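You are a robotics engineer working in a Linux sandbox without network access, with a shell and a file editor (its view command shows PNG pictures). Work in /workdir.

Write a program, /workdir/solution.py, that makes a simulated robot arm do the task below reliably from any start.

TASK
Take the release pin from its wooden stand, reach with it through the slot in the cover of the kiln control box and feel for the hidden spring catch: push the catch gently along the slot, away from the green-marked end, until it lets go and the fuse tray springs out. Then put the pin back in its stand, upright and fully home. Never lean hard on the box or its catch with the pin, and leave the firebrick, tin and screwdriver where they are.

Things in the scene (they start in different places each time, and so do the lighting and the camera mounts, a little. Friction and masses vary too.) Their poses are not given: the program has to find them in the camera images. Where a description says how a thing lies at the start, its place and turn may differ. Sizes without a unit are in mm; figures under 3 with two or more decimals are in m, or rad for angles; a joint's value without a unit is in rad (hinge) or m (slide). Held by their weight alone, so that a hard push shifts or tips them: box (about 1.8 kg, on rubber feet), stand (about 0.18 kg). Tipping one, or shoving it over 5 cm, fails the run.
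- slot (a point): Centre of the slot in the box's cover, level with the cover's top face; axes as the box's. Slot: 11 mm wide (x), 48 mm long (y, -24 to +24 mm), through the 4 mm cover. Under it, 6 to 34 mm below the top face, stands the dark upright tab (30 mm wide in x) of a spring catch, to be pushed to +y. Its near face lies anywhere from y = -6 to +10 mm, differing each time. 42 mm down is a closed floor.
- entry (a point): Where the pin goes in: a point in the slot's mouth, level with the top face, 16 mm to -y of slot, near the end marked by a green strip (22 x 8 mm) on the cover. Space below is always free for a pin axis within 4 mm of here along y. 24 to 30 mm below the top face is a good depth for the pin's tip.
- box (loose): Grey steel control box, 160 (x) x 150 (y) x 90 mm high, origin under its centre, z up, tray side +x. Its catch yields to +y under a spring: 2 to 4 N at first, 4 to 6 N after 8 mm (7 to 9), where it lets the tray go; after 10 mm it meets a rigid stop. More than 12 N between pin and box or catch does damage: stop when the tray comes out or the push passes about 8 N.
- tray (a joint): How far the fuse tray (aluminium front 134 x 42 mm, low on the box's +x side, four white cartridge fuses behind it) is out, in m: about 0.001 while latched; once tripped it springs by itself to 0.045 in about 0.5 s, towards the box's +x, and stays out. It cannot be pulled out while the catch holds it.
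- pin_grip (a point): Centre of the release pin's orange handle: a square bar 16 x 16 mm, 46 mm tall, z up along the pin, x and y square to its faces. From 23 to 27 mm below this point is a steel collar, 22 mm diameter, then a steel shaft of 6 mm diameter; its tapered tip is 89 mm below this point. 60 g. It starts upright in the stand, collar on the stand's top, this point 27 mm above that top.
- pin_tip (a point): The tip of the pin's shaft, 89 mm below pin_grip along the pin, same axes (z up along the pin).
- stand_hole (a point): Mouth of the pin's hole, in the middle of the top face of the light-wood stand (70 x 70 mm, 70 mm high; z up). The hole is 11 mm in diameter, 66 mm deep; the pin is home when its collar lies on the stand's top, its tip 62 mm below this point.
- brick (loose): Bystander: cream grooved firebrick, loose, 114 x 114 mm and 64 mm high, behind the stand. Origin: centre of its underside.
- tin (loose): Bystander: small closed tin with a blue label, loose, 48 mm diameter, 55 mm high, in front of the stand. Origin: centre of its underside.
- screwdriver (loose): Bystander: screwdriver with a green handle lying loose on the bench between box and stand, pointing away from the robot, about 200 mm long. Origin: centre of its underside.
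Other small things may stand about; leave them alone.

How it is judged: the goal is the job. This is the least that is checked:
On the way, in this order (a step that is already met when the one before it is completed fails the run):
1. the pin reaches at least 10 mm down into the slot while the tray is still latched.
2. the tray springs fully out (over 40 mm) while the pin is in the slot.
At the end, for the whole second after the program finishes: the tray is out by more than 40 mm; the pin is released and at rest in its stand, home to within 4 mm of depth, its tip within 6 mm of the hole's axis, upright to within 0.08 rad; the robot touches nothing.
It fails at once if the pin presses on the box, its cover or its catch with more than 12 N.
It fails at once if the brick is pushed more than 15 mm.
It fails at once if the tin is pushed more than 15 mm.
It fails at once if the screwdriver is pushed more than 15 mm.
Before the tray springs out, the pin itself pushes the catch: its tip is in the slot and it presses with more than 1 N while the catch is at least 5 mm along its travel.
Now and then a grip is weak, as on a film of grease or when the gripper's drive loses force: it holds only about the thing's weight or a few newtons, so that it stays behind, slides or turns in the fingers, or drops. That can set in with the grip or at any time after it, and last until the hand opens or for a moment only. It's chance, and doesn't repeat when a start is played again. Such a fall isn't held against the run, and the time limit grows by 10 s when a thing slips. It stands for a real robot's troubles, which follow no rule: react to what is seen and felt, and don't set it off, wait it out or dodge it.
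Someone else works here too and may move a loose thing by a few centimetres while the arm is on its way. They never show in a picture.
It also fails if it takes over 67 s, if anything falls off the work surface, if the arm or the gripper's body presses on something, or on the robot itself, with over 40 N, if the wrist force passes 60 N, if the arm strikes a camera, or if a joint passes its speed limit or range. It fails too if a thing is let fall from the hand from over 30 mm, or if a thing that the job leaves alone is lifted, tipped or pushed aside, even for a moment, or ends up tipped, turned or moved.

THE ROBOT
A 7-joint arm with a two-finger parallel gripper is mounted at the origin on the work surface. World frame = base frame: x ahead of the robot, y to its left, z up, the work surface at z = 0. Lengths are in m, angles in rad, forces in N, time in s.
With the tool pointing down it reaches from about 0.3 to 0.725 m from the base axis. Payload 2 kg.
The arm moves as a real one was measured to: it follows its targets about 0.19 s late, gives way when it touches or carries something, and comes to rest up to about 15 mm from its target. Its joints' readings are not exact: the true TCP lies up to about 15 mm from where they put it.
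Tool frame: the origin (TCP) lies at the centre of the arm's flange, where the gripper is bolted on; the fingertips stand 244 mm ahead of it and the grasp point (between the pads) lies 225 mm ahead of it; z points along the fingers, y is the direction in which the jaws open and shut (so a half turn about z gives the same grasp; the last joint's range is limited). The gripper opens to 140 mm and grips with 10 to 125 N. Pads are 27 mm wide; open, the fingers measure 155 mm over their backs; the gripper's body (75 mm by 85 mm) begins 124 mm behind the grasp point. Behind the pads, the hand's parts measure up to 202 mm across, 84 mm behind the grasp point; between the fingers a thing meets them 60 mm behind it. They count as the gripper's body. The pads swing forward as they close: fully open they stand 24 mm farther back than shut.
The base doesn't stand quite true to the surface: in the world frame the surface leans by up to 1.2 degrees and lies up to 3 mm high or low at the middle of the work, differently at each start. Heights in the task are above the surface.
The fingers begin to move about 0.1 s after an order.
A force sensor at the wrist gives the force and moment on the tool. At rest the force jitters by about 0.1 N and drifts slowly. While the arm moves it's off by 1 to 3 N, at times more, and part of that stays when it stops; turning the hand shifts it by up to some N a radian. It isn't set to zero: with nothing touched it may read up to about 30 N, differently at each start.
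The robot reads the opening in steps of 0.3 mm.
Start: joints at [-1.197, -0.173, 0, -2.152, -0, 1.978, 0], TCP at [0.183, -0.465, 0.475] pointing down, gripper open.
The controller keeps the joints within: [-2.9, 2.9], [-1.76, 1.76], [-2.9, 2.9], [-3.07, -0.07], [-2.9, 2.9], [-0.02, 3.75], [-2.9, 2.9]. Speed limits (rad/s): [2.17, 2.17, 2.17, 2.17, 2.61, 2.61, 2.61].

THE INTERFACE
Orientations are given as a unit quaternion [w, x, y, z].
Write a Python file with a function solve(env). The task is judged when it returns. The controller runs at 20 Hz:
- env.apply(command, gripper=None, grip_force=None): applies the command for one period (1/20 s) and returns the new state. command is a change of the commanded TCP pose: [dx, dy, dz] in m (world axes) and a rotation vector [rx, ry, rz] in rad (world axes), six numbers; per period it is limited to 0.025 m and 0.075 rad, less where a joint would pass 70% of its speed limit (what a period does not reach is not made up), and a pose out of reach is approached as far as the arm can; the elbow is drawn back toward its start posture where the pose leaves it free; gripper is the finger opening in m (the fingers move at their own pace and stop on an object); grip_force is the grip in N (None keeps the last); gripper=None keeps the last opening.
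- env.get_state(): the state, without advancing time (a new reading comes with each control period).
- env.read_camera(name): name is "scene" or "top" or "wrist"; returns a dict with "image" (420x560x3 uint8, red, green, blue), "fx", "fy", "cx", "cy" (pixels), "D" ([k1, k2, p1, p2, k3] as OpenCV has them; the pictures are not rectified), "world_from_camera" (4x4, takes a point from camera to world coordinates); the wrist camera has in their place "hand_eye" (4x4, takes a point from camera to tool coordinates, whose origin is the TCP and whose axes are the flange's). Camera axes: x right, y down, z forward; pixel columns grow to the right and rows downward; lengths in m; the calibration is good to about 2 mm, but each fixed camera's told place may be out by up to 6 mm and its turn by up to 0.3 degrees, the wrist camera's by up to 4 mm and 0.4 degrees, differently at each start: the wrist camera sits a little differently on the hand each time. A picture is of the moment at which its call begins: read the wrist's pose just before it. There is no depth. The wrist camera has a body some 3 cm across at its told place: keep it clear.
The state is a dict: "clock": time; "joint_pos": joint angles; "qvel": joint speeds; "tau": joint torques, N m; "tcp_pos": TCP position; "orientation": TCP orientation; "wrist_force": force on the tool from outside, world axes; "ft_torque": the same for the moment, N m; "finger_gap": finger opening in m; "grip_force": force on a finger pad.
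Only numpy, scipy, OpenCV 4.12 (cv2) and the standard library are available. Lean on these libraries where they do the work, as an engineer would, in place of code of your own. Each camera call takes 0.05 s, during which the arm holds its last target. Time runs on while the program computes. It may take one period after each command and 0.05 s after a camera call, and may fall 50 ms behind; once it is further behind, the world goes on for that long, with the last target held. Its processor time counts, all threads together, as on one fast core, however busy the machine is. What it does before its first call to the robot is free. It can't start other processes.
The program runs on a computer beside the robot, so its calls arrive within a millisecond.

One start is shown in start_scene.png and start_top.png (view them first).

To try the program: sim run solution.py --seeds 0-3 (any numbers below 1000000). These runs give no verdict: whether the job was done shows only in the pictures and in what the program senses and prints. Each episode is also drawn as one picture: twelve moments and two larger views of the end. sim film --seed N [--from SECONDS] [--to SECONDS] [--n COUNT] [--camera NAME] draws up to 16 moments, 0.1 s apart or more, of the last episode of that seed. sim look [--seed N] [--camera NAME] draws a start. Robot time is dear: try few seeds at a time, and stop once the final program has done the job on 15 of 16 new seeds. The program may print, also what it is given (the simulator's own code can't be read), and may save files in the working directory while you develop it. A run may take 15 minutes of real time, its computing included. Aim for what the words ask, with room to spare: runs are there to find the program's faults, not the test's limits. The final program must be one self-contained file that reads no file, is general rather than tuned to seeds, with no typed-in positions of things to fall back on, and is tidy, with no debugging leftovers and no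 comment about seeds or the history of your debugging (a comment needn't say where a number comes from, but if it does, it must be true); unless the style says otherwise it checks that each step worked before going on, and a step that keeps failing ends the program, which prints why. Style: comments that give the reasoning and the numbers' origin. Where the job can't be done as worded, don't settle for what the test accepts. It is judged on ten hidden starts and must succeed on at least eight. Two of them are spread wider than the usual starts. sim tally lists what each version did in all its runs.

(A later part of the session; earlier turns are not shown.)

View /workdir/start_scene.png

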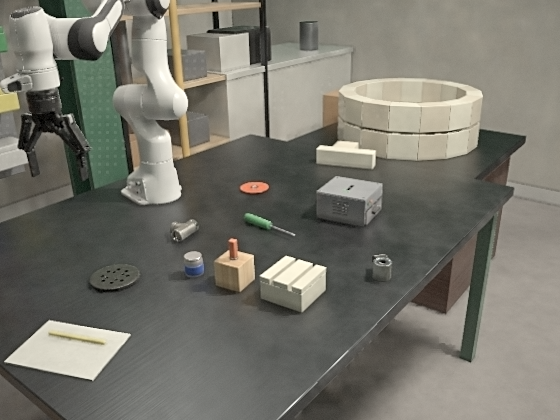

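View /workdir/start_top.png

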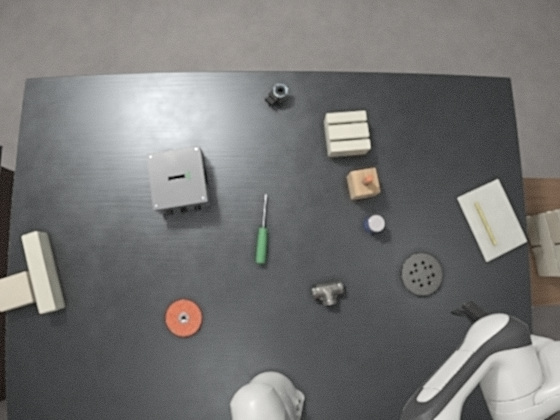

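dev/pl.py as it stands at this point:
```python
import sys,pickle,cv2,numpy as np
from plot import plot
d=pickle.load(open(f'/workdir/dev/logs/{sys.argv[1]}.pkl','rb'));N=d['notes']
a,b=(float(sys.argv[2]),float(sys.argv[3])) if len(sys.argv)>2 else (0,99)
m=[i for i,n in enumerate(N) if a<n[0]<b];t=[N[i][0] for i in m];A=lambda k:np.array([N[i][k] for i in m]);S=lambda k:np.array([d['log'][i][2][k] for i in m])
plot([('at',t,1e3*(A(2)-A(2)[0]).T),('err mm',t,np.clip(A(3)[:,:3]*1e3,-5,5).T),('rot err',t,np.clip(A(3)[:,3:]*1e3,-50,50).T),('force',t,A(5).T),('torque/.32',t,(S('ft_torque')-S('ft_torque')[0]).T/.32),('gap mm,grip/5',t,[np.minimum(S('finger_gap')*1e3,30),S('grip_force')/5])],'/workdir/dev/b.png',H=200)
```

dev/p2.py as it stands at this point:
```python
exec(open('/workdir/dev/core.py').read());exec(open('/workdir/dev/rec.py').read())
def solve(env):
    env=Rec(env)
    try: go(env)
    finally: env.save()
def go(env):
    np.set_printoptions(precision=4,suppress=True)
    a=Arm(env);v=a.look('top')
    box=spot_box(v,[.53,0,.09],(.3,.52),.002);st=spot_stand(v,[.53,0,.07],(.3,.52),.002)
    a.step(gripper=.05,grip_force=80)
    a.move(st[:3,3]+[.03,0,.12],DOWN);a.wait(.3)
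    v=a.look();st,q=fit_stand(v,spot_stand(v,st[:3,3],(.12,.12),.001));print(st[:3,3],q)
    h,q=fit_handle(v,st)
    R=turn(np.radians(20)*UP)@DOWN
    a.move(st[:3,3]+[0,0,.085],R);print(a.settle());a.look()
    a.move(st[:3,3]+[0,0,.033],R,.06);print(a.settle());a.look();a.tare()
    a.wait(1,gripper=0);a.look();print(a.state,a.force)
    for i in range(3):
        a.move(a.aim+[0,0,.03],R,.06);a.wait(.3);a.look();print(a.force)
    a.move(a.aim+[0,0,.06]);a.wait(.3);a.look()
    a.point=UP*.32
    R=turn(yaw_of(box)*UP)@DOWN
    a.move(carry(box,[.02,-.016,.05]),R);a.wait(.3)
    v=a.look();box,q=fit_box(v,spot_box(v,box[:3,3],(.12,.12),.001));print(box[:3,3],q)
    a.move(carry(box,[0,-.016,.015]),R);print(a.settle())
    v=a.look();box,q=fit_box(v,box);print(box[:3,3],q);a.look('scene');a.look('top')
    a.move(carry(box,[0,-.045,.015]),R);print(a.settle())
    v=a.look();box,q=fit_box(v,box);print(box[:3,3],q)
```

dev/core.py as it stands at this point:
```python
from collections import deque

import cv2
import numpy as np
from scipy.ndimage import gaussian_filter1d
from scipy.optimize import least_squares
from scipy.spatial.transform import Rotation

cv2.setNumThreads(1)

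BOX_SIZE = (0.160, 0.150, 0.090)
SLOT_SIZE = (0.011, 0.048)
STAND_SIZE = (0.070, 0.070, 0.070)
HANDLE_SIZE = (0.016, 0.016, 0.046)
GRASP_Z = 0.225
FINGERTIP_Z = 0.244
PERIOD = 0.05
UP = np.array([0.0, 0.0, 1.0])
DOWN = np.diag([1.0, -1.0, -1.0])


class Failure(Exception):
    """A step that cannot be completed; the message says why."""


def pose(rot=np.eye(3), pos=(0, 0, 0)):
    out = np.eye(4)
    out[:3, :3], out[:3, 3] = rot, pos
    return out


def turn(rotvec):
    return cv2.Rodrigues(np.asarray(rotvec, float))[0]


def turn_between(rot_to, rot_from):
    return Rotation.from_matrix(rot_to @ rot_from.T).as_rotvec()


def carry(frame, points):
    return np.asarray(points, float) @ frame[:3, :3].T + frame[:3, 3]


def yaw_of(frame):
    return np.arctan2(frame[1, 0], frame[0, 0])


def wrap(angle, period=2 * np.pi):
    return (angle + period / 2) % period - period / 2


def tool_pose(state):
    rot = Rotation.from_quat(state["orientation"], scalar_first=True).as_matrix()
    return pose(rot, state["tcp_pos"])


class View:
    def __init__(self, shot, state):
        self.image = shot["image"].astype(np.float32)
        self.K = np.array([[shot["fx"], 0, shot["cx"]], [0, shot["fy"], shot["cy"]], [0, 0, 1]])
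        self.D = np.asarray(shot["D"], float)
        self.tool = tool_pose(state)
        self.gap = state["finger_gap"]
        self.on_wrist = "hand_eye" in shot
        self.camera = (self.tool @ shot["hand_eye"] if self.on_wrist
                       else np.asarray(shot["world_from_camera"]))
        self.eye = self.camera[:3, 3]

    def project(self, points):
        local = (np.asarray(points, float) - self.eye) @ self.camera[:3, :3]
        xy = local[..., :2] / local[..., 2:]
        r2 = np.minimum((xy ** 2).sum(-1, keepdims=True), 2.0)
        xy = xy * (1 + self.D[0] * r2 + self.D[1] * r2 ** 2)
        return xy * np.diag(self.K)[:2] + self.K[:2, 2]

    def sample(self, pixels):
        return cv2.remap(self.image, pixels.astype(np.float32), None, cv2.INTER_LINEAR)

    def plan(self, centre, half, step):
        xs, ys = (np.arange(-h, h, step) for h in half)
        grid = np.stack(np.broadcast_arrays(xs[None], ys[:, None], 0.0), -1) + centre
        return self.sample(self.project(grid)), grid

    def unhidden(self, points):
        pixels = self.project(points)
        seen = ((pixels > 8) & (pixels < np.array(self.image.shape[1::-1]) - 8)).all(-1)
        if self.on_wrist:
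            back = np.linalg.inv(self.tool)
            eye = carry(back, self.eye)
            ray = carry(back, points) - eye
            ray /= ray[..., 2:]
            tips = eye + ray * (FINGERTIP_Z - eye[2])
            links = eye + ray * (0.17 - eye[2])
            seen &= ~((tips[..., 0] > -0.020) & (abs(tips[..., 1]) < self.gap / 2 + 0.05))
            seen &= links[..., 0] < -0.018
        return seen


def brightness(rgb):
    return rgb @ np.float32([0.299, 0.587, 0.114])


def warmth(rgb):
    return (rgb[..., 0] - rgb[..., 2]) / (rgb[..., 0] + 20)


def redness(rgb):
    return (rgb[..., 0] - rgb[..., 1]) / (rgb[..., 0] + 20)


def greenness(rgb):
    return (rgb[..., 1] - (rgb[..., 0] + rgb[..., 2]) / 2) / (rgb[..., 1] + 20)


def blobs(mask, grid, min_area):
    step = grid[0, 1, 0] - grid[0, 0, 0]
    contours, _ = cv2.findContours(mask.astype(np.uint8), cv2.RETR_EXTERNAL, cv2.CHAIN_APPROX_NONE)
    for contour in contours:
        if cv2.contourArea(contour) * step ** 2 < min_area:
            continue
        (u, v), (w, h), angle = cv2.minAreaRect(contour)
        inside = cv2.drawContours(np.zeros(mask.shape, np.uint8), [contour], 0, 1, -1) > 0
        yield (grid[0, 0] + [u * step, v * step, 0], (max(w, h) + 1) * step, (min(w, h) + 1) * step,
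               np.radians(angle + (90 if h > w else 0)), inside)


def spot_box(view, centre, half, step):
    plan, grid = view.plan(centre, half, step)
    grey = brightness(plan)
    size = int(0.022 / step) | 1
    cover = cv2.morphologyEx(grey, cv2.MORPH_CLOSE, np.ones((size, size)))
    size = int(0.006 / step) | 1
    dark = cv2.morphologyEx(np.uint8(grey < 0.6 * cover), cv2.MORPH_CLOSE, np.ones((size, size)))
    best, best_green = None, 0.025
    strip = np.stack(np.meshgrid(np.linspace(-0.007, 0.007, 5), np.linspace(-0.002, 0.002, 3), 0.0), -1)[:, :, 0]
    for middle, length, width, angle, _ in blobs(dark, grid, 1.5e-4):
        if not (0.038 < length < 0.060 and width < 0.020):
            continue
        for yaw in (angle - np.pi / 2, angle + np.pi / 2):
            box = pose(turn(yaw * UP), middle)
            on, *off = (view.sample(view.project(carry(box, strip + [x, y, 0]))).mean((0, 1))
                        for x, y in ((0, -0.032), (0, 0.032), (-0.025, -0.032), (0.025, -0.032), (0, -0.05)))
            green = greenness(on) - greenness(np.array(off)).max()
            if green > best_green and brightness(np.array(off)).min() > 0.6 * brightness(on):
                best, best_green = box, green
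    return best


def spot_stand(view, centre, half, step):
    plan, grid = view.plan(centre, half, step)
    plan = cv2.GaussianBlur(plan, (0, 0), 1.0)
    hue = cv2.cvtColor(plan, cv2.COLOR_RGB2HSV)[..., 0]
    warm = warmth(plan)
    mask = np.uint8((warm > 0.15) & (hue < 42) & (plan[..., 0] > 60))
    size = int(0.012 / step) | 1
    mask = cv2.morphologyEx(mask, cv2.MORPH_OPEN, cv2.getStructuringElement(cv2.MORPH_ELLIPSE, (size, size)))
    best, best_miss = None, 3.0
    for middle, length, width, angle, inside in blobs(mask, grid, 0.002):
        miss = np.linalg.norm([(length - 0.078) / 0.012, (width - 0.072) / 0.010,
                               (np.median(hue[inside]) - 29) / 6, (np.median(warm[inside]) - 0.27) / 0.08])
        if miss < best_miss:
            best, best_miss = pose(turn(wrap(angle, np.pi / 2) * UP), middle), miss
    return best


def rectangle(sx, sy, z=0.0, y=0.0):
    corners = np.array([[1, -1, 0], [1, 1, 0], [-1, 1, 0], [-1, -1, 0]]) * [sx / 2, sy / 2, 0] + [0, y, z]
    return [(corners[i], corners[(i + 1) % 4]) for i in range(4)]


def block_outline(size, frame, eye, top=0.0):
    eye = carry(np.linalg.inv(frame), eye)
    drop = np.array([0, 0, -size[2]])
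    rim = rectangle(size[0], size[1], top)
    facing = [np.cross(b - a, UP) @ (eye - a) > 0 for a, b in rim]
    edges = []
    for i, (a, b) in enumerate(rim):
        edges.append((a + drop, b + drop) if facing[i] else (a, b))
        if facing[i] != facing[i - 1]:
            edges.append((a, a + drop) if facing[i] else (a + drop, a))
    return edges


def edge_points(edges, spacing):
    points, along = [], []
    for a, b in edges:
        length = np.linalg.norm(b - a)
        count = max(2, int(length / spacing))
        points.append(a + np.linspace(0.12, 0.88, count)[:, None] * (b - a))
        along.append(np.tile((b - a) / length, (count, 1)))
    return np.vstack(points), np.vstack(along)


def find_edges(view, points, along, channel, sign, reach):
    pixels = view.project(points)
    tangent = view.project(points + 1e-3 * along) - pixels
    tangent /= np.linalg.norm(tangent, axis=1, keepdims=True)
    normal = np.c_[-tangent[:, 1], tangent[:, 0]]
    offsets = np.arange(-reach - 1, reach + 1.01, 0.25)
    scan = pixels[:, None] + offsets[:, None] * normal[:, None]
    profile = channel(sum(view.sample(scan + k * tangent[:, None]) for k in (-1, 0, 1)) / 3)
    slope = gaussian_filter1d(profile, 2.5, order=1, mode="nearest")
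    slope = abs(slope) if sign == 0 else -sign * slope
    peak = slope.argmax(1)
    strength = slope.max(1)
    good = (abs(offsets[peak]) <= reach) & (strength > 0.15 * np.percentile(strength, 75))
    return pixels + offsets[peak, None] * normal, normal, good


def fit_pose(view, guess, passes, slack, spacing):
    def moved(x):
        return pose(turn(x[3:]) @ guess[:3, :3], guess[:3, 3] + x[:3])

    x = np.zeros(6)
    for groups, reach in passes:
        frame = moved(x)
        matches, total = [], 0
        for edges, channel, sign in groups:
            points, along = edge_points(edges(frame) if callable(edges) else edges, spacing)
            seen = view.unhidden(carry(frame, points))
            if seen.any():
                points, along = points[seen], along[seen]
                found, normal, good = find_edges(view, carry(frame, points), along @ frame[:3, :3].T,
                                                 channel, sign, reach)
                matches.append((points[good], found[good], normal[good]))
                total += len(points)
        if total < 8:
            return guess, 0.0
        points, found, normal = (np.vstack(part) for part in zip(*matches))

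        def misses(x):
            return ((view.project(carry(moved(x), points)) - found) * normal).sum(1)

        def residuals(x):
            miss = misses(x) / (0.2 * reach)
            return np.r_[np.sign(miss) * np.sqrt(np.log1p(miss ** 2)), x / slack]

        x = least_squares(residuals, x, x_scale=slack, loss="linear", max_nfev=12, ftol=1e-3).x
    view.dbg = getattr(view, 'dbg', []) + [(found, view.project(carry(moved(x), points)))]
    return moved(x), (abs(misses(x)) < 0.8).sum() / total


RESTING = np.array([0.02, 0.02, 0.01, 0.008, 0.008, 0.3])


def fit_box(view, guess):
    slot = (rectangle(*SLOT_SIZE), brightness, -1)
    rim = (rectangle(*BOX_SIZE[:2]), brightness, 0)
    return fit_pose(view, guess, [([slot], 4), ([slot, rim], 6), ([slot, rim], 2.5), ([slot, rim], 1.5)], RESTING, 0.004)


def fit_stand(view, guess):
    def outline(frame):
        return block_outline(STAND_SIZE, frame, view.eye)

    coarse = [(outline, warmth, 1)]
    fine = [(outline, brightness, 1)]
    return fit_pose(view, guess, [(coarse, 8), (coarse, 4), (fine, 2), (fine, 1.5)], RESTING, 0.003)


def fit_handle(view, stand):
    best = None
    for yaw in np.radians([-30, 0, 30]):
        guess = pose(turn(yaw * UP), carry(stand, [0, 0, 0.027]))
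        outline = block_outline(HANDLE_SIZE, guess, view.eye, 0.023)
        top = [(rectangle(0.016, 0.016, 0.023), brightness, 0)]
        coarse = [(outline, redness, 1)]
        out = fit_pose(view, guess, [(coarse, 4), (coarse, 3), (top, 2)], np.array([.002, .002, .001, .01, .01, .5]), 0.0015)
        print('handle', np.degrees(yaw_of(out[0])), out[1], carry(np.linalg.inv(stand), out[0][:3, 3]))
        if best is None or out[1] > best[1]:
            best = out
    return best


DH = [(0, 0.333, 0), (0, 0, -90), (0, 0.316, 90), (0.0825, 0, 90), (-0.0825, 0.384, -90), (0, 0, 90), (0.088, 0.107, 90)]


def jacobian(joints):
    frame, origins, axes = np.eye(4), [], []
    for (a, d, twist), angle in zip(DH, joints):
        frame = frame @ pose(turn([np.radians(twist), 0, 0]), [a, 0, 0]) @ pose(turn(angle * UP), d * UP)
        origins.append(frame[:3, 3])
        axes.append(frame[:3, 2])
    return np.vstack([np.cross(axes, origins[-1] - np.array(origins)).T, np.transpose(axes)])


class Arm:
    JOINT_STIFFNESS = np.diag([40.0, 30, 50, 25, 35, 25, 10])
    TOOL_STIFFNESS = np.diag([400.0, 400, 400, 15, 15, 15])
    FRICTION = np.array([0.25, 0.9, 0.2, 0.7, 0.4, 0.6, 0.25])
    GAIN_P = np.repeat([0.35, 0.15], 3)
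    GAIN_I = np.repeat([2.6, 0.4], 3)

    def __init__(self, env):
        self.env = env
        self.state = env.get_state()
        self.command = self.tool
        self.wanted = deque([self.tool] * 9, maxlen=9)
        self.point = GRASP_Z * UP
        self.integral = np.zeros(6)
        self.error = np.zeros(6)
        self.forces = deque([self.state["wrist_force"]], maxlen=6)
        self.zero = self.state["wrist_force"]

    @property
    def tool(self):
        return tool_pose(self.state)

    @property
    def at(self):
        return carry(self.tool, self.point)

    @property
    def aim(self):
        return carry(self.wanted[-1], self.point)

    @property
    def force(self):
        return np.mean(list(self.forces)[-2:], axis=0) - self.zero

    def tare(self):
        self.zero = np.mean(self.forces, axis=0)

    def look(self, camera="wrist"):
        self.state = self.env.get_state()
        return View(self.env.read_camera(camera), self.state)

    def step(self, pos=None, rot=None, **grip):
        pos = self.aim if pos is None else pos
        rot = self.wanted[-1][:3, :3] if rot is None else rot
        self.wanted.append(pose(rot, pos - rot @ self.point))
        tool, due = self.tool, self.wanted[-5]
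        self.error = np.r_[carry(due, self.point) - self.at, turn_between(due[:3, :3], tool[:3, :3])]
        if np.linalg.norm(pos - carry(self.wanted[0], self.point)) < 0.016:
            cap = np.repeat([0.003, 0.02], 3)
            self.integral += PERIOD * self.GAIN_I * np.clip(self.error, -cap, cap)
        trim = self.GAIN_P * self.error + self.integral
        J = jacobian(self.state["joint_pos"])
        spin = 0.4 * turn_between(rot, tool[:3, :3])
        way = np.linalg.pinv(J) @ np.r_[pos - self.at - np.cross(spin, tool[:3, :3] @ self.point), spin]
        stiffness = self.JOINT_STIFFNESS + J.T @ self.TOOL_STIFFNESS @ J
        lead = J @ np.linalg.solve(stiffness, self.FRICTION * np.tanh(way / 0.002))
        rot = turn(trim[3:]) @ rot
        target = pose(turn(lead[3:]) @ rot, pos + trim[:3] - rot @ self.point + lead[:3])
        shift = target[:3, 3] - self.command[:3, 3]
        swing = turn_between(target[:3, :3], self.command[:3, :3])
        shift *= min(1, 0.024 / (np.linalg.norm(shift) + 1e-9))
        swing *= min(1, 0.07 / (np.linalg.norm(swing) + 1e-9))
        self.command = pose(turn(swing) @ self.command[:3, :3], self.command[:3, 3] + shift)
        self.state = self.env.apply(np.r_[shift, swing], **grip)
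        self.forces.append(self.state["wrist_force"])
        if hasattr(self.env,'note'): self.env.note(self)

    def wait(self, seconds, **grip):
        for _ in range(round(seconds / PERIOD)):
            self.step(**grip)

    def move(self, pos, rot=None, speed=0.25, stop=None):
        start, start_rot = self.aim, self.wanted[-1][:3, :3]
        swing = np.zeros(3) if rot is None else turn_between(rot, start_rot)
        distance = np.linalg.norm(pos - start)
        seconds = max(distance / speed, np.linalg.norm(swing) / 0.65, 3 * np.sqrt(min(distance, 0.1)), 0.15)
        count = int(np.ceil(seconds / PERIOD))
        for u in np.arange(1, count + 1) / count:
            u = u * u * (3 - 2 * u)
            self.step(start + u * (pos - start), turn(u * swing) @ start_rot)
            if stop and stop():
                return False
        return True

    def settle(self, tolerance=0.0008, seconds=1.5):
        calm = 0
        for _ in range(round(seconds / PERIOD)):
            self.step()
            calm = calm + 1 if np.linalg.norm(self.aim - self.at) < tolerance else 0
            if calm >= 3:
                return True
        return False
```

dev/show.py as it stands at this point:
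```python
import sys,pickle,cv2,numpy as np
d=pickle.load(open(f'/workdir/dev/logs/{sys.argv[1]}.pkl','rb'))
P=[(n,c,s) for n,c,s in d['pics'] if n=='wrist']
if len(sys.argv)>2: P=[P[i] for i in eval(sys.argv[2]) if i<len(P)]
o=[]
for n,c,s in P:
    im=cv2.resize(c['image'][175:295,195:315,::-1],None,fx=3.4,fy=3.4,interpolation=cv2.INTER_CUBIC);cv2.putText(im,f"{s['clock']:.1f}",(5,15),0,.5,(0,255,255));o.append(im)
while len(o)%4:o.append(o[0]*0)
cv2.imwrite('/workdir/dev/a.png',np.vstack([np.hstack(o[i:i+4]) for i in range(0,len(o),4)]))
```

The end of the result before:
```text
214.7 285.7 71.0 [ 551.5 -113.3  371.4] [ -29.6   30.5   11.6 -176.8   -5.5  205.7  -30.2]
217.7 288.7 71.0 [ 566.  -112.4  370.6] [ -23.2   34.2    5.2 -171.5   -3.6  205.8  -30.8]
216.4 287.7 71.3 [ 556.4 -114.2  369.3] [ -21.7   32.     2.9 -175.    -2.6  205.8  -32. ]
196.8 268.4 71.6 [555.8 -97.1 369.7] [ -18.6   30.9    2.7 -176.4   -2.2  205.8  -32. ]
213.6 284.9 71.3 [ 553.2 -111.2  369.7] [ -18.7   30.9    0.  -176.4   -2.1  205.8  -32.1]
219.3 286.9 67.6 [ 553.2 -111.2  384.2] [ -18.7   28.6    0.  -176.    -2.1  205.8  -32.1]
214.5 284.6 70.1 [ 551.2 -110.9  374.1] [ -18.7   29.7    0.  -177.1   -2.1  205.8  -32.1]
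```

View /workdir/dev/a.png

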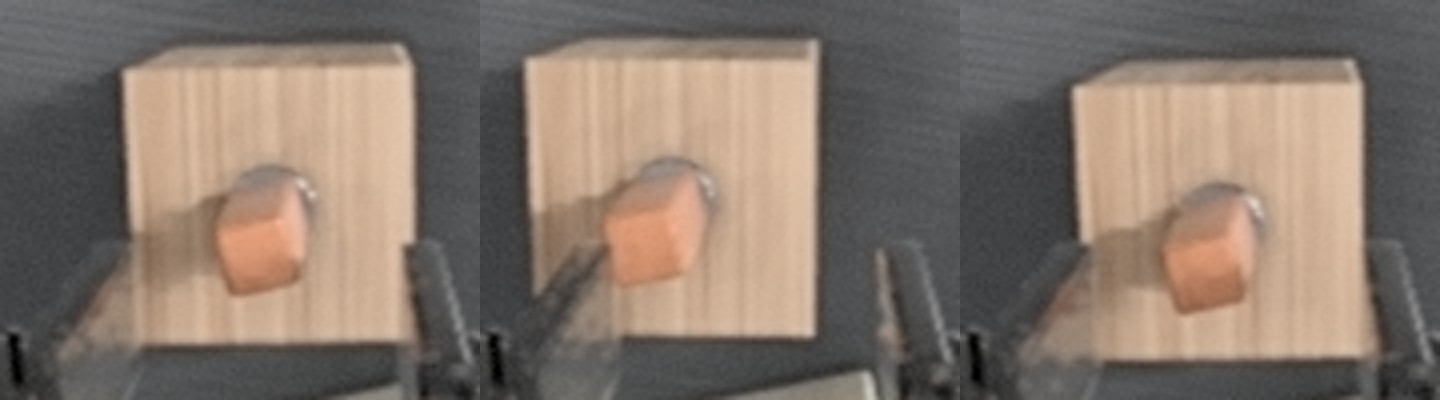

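```bash
cd /workdir; python3 - <<'E'
s=open('dev/core.py').read()
a=s.index('def fit_handle');b=s.index('DH = [')
s=s[:a]+'''def fit_handle(view, stand):
    step = 0.0005
    plan, grid = view.plan(carry(stand, [0, 0, 0.050]), (0.02, 0.02), step)
    red = redness(plan)
    slopes = [np.gradient(cv2.GaussianBlur(layer, (0, 0), 1.2)) for layer in (np.log(brightness(plan) + 20), red)]
    rim, along = edge_points(rectangle(*HANDLE_SIZE[:2]), 0.002)
    shifts = np.stack(np.meshgrid(*[np.arange(-6, 7)] * 2), -1).reshape(-1, 1, 2)
    best = (-np.inf,)
    for yaw in np.radians(np.arange(-45, 45, 3)):
        rot = turn(yaw * UP)
        cells = np.float32((rim @ rot.T)[:, :2] / step + len(grid) / 2 + shifts)
        out = np.cross(along, UP) @ rot.T
        light, colour = ((cv2.remap(gx, cells, None, cv2.INTER_LINEAR) * out[:, 0]
                          + cv2.remap(gy, cells, None, cv2.INTER_LINEAR) * out[:, 1]).reshape(len(shifts), 4, -1).mean(2)
                         for gy, gx in slopes)
        score = np.sqrt(abs(light) + 3 * np.maximum(-colour, 0)).sum(1)
        if score.max() > best[0]:
            best = (score.max(), yaw, shifts[score.argmax(), 0])
    _, yaw, shift = best
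    u, v = shift + len(grid) // 2
    contrast = np.median(red[v - 10:v + 10, u - 10:u + 10]) - np.median(red)
    return pose(turn(yaw * UP), carry(stand, [0, 0, 0.027]) + np.r_[shift * step, 0]), contrast


def handle_rows(view, pin):
    """Rows of the held handle's lower near edge and upper far edge."""
    column = int(round(view.project(carry(view.tool @ pin, [-0.008, 0, 0.01]))[0]))
    first, last = view.project(carry(view.tool, [[-0.02, 0, 0.30], [0.03, 0, 0.18]]))[:, 1].astype(int)
    band = view.image[first:last, column - 4:column + 4].mean(1)
    red = redness(band)
    level = np.sort(red)[-12]
    if level < 0.19:
        return None
    inside = np.flatnonzero(red > max(0.17, 0.55 * level))
    inside = max(np.split(inside, np.flatnonzero(np.diff(inside) > 6) + 1), key=len)
    fine = np.arange(0, len(band) - 1, 0.1)
    band = np.stack([np.interp(fine, np.arange(len(band)), c) for c in band.T], -1)
    slope = gaussian_filter1d(redness(band), 10, order=1)
    rows = []
    for row, sign in ((inside[0], 1), (inside[-1], -1)):
        near = abs(fine - row + sign * 2) < 5
        rows.append(first + fine[near][np.argmax(sign * slope[near])])
    return np.array(rows)


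def tip_in_slot(view, box, tip):
    step = 0.00025
    xs, ys = np.arange(-0.004, 0.00401, step), np.arange(-0.0225, -0.009, step)
    cells = carry(box, np.stack(np.broadcast_arrays(xs[:, None], ys[None], 0.0), -1))
    pixels = view.project(cells)
    grey = brightness(view.sample(pixels))
    dark, lit = np.percentile(grey, [20, 97])
    mask = grey > (dark + lit) / 2
    rows = np.flatnonzero(mask.sum(1) >= 6)
    if lit - dark < 25 or not 0 < rows[0] < len(xs) - 7:
        return None
    cap = slice(rows[0], rows[0] + 10)
    column = int(round(np.nonzero(mask[cap])[1].mean()))
    return pixels[rows[0], column]


'''+s[b:]
s=s.replace("def warmth","def light(rgb):\n    return (brightness(rgb) / 255) ** 2.2\n\n\ndef warmth")
s=s.replace("SLOT_SIZE), brightness","SLOT_SIZE), light").replace("[:2]), brightness, 0","[:2]), light, 0").replace("(outline, brightness, 1)","(outline, light, 1)")
s=s.replace("def fit_box(view, guess):","def fit_box(view, guess, slack=RESTING):").replace("def fit_stand(view, guess):","def fit_stand(view, guess, slack=RESTING):").replace("], RESTING, 0.00","], slack, 0.00")
s=s.replace("light, colour = (","shade, colour = (").replace("abs(light)","abs(shade)")
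s=s.replace("""        self.forces = deque([self.state["wrist_force"]], maxlen=6)
        self.zero = self.state["wrist_force"]
""","""        self.loads = deque([np.r_[self.state["wrist_force"], self.state["ft_torque"]]], maxlen=6)
        self.tare()
""").replace("""        return np.mean(list(self.forces)[-2:], axis=0) - self.zero
""","""        load = np.mean(list(self.loads)[-2:], axis=0) - self.zero
        lever = self.at - self.state["tcp_pos"]
        return (np.cross(load[3:], lever) + lever * (lever @ load[:3])) / (lever @ lever)
""").replace("np.mean(self.forces, axis=0)","np.mean(self.loads, axis=0)").replace("""self.forces.append(self.state["wrist_force"])""","""self.loads.append(np.r_[self.state["wrist_force"], self.state["ft_torque"]])""")
s=s.replace("[0.25, 0.9, 0.2, 0.7, 0.4, 0.6, 0.25]","[0.1, 0.95, 0.1, 0.75, 0.35, 0.6, 0.25]").replace("np.repeat([0.35, 0.15], 3)","np.repeat([0.25, 0.15], 3)").replace("np.repeat([2.6, 0.4], 3)","np.repeat([2.3, 0.4], 3)")
s+='''
    def halt(self):
        rot = self.wanted[-1][:3, :3]
        self.wanted.extend([pose(rot, self.at - rot @ self.point)] * 9)

    def creep(self, pos, speed, stop):
        start = self.aim
        count = int(np.ceil(np.linalg.norm(pos - start) / speed / PERIOD))
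        for u in np.arange(1, count + 1) / count:
            self.step(start + u * (pos - start))
            if stop():
                self.halt()
                return False
        return True
'''
open('dev/core.py','w').write(s)
E
cat > dev/job1.py <<'E'
HEIGHT_KNOWN = RESTING*[1,1,.02,1,1,1]
def down(yaw): return turn(yaw*UP)@DOWN
def go(env):
    np.set_printoptions(precision=4,suppress=True)
    a=Arm(env);v=a.look('top')
    def say(*x): print(f"{a.state['clock']:.1f}",*x)
    def locate(g,spot,fit,slack=RESTING):
        v=a.look();f,q=fit(v,g,slack)
        if q<.8 or np.linalg.norm((f[:2,3]-g[:2,3]))>.004:
            g2=spot(v,g[:3,3],(.12,.12),.001)
            if g2 is not None:
                f2,q2=fit(v,g2,slack)
                if q2>q-.05:f,q=f2,q2
        say(fit.__name__,(f[:3,3]*1e3).round(1),round(np.degrees(yaw_of(f)),1),round(q,2))
        return pose(turn(yaw_of(f)*UP),f[:3,3]),v
    box=spot_box(v,[.53,0,.09],(.3,.52),.002);st=spot_stand(v,[.53,0,.07],(.3,.52),.002)
    say(box[:3,3],st[:3,3])
    a.step(gripper=.05,grip_force=80)
    a.move(carry(st,[np.clip(.71-np.linalg.norm(st[:2,3]),0,.045),0,.105]),down(yaw_of(st)));a.wait(.4)
    st,v=locate(st,spot_stand,fit_stand)
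    h,c=fit_handle(v,st);say('handle',np.degrees(yaw_of(h)),c,h[:3,3]-st[:3,3])
    R=down(yaw_of(h))
    a.move(st[:3,3]+[0,0,.08],R);a.wait(.3)
    st,v=locate(st,spot_stand,fit_stand,HEIGHT_KNOWN)
    h,c=fit_handle(v,st);say('handle',np.degrees(yaw_of(h)),c,h[:3,3]-st[:3,3])
    a.move(st[:3,3]+[0,0,.033],R,.06);a.wait(.2)
    st,v=locate(st,spot_stand,fit_stand,HEIGHT_KNOWN)
    a.move(st[:3,3]+[0,0,.033]);a.settle();a.tare()
    a.wait(.6,gripper=0)
    st,v=locate(st,spot_stand,fit_stand,HEIGHT_KNOWN)
    pin=pose(DOWN,carry(np.linalg.inv(v.tool),st[:3,3]+[0,0,.027]))
    tip=carry(pin,[0,0,-.089]);say('tip',tip)
    def rows(v=None):
        v=v or a.look();say('   rows',handle_rows(v,pin),a.state['finger_gap'],round(a.state['grip_force'],1))
    rows(v);print(v.project(carry(v.tool@pin,[[-.008,0,-.023],[.008,0,.023]]))[:,1])
    a.point=tip
    a.move(a.aim+[0,0,.025]);rows()
    a.move(a.aim+[0,0,.095],speed=.1);rows()
    box[2,3]=st[2,3]+.02
    a.move(carry(box,[.02,-.016,.04]),down(yaw_of(box)));a.wait(.3)
    box,v=locate(box,spot_box,fit_box);rows(v)
    R=down(yaw_of(box))
    a.move(carry(box,[0,-.016,.010]),R);a.settle(.001)
    box,v=locate(box,spot_box,fit_box);rows(v)
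    p=tip_in_slot(v,box,tip);pp=v.project(carry(v.tool,tip));say('tip px',p,pp)
    if p is not None: tip=tip+[0,-(p[0]-pp[0])*.001,0];a.point=tip
    a.move(carry(box,[0,-.016,.006]),R);say(a.settle());a.tare();a.look('scene')
    stop=lambda:a.force[2]>3 or np.linalg.norm(a.force[:2])>3
    ok=a.creep(carry(box,[0,-.016,-.006]),.012,stop) and a.creep(carry(box,[0,-.016,-.026]),.025,stop);say('in',ok,a.force)
    if ok:
        a.wait(.3);rows();a.look('scene');I=a.integral.copy();Y=box[:3,1];v_=.010;touch=None
        for i in range(200):
            a.step(a.aim+Y*v_*PERIOD);F=-a.force@Y;y=carry(np.linalg.inv(box),a.at)[1]
            if touch is None and F>1.2: touch=y;v_=.005;say('touch',y)
            if i%5==0 and touch is not None:a.look('scene')
            if F>7.3 or y>.028:break
        say('end',F,y);a.halt();a.wait(.6);a.look('scene');a.look('top');rows();a.integral=I
        a.move(carry(box,[0,-.016,-.026]),speed=.03);a.wait(.2);rows()
    a.move(carry(box,[0,-.016,.010]),speed=.04);a.settle(.001)
    box,v=locate(box,spot_box,fit_box);rows(v)
    p=tip_in_slot(v,box,tip);pp=v.project(carry(v.tool,tip));say('tip px',p,pp)
    a.move(a.aim+[0,0,.03])
    R=down(yaw_of(st))
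    a.move(carry(st,[.02,0,.05]),R);a.wait(.3)
    st,v=locate(st,spot_stand,fit_stand);rows(v)
    a.move(carry(st,[0,0,.012]),R);a.settle(.001)
    st,v=locate(st,spot_stand,fit_stand,HEIGHT_KNOWN);rows(v)
    a.move(carry(st,[0,0,.006]),R);say(a.settle());a.tare()
    stop=lambda:a.force[2]>3.5
    ok=a.creep(carry(st,[0,0,-.008]),.015,stop) and a.creep(carry(st,[0,0,-.054]),.04,stop);say('in',ok,a.force)
    if ok:
        a.creep(carry(st,[0,0,-.068]),.012,stop);say('seat',a.at-st[:3,3],a.force)
        a.wait(.2);rows();a.wait(.5,gripper=.05);a.move(a.aim+[0,0,.07]);a.wait(.3)
        st,v=locate(st,spot_stand,fit_stand,HEIGHT_KNOWN)
        h,c=fit_handle(v,st);say('handle',np.degrees(yaw_of(h)),c,h[:3,3]-st[:3,3])
def solve(env):
    env=Rec(env)
    try: go(env)
    finally: env.save()
E
cat dev/core.py dev/rec.py dev/job1.py > dev/p3.py; sim run dev/p3.py --seeds 1;python3 dev/show.py 1; python3 dev/pl.py 1
```

View /workdir/dev/a.png

View /workdir/dev/b.png

```text
seed 1: ran (37.37 s, 0.07 s of it while the program computed)
  peaks (forces smoothed over 0.04 s; joint_speed as a share of its limit): {'wrist_N': 6.31, 'joint_speed': 0.41}
  printed:
    0.0 [ 0.5577 -0.1188  0.09  ] [0.663 0.226 0.07 ]
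    4.0 fit_stand [687.8 213.7  73.7] -3.9 1.0
    4.0 handle -12.0 0.16556486 [-0.0015  0.001   0.027 ]
    4.8 fit_stand [687.  213.1  73.6] -3.8 1.0
    4.8 handle -9.0 0.1657274 [-0.0015  0.001   0.027 ]
    5.9 fit_stand [685.9 213.9  73.6] -3.7 1.0
    7.3 fit_stand [685.8 213.8  73.5] -3.8 1.0
    7.3 tip [0.     0.0002 0.3201]
    7.3    rows [222.7 261.6] 0.012955999999999999 78.5
    [223.325  264.2909]
    7.9    rows [222.4 261.7] 0.012955999999999999 78.4
    8.9    rows [222.6 260.3] 0.012955999999999999 78.4
    10.7 fit_box [ 571.  -140.6   93.4] 15.1 1.0
    10.7    rows [222.6 259.6] 0.012955999999999999 78.4
    12.4 fit_box [ 570.4 -140.1   93. ] 15.3 1.0
    12.4    rows [221.8 259.6] 0.012955999999999999 78.4
    12.4 tip px [253.4136 212.5889] [255.2713 214.239 ]
    14.0 True
    15.9 in True [-0.0533 -0.0159 -0.2597]
    16.2    rows [222.9 259.6] 0.012955999999999999 78.5
    18.7 touch 0.003914332790254937
    21.6 end 7.4829370059486635 0.01552570380025664
    22.4    rows [222.7 259.6] 0.012955999999999999 78.6
    23.7    rows [222.9 259.6] 0.012955999999999999 78.5
    25.4 fit_box [ 570.5 -140.    93. ] 15.3 1.0
    25.4    rows [222.6 259.6] 0.012955999999999999 78.5
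    25.4 tip px [253.7894 212.6092] [253.4567 214.2371]
    27.9 fit_stand [688.7 211.5  73.7] -4.2 1.0
    27.9    rows [222.7 259.9] 0.012955999999999999 78.5
    29.6 fit_stand [687.7 212.4  73.7] -3.7 1.0
    29.6    rows [223.  261.8] 0.012955999999999999 78.5
    30.8 True
    33.0 in True [0.0246 0.0191 0.7739]
    34.1 seat [ 0.0006  0.0004 -0.0622] [-0.9527 -0.1842  3.6059]
    34.3    rows [222.8 261.6] 0.012955999999999999 78.8
    36.0 fit_stand [687.8 212.4  73.7] -4.0 1.0
    36.0 handle -3.0000000000000004 0.16579911 [0.    0.    0.027]
    log 1
seed 1 drawn, picture: /workdir/pics/film_5_1.png
1 run
```

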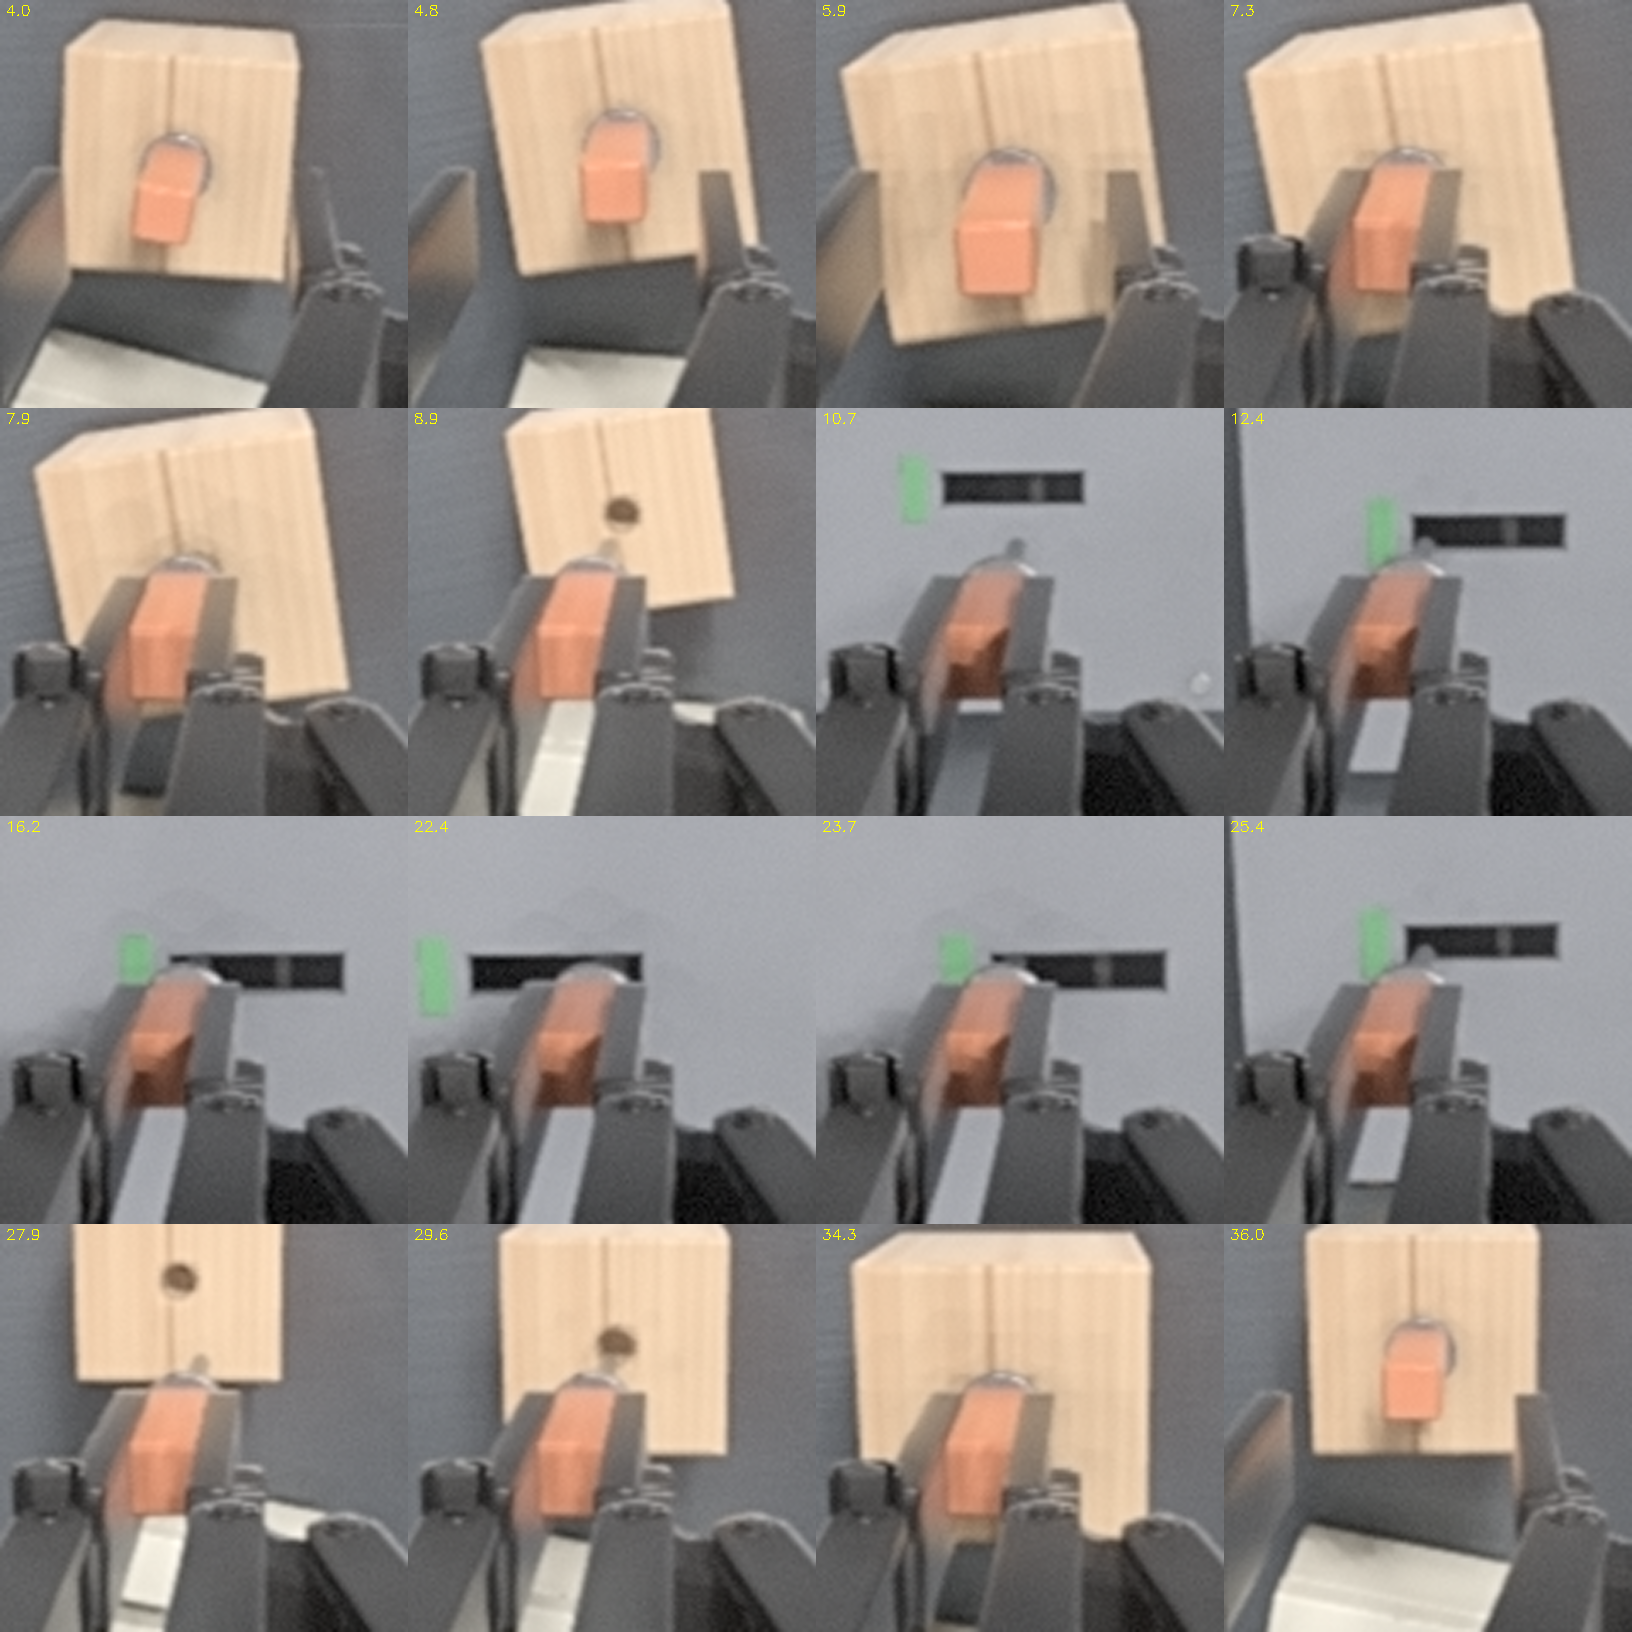

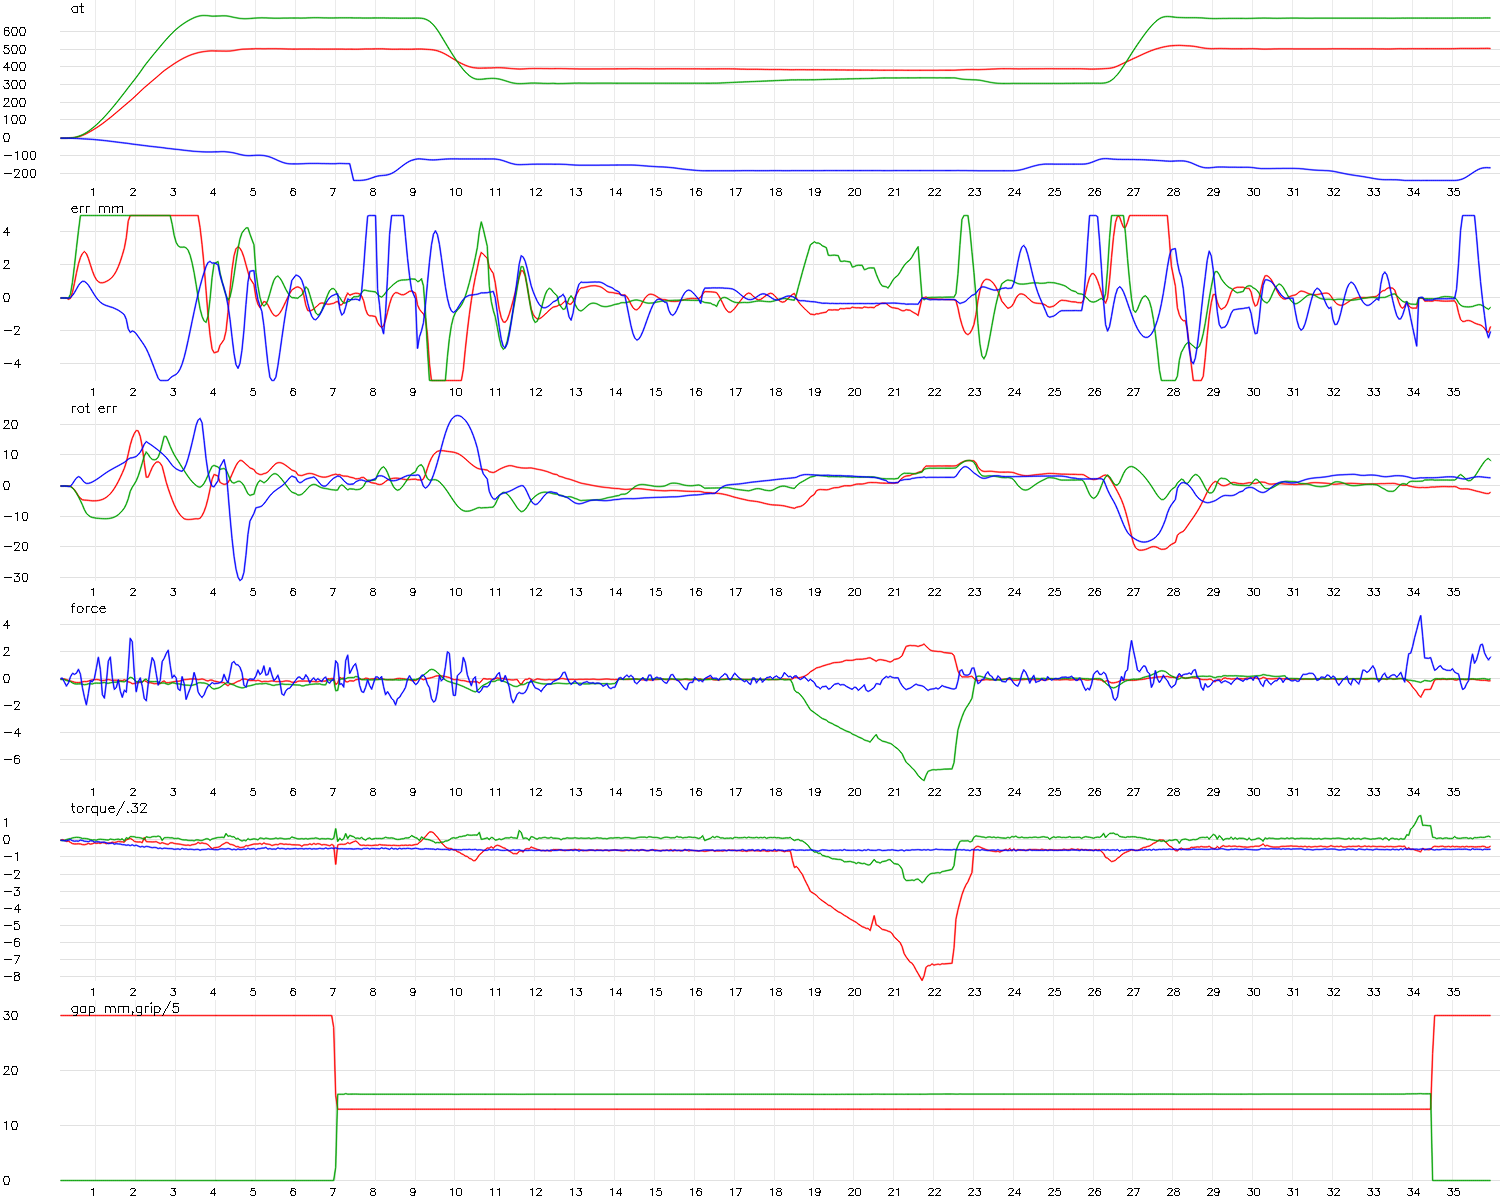

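```bash
cd /workdir/dev; cat > t5.py <<'E'
from core import *
import pickle,sys
np.set_printoptions(precision=2,suppress=True,linewidth=200)
d=pickle.load(open('logs/1.pkl','rb'))
L=[l[2] for l in d['log']];g=lambda k,a,b:np.mean([s[k] for s in L if a<s['clock']<b],0)
print(g('wrist_force',21.9,22.4)-g('wrist_force',16,18),g('ft_torque',21.9,22.4)-g('ft_torque',16,18))
o=[]
for n,c,s in d['pics']:
    if n=='wrist':continue
    v=View(c,s);u,w=v.project([.59,-.13,.07]).astype(int)
    im=cv2.resize(c['image'][w-50:w+50,u-60:u+60,::-1],None,fx=2.7,fy=2.7,interpolation=cv2.INTER_CUBIC);cv2.putText(im,f"{s['clock']:.1f}",(5,15),0,.5,(0,255,255));o.append(im)
while len(o)%5:o.append(o[0]*0)
cv2.imwrite('a.png',np.vstack([np.hstack(o[i:i+5]) for i in range(0,len(o),5)]))
E
python3 t5.py
```

View /workdir/dev/a.png

View /workdir/pics/film_5_1.png

```text
[ 1.88 -5.43 -0.69] [-2.12 -0.65  0.01]
```

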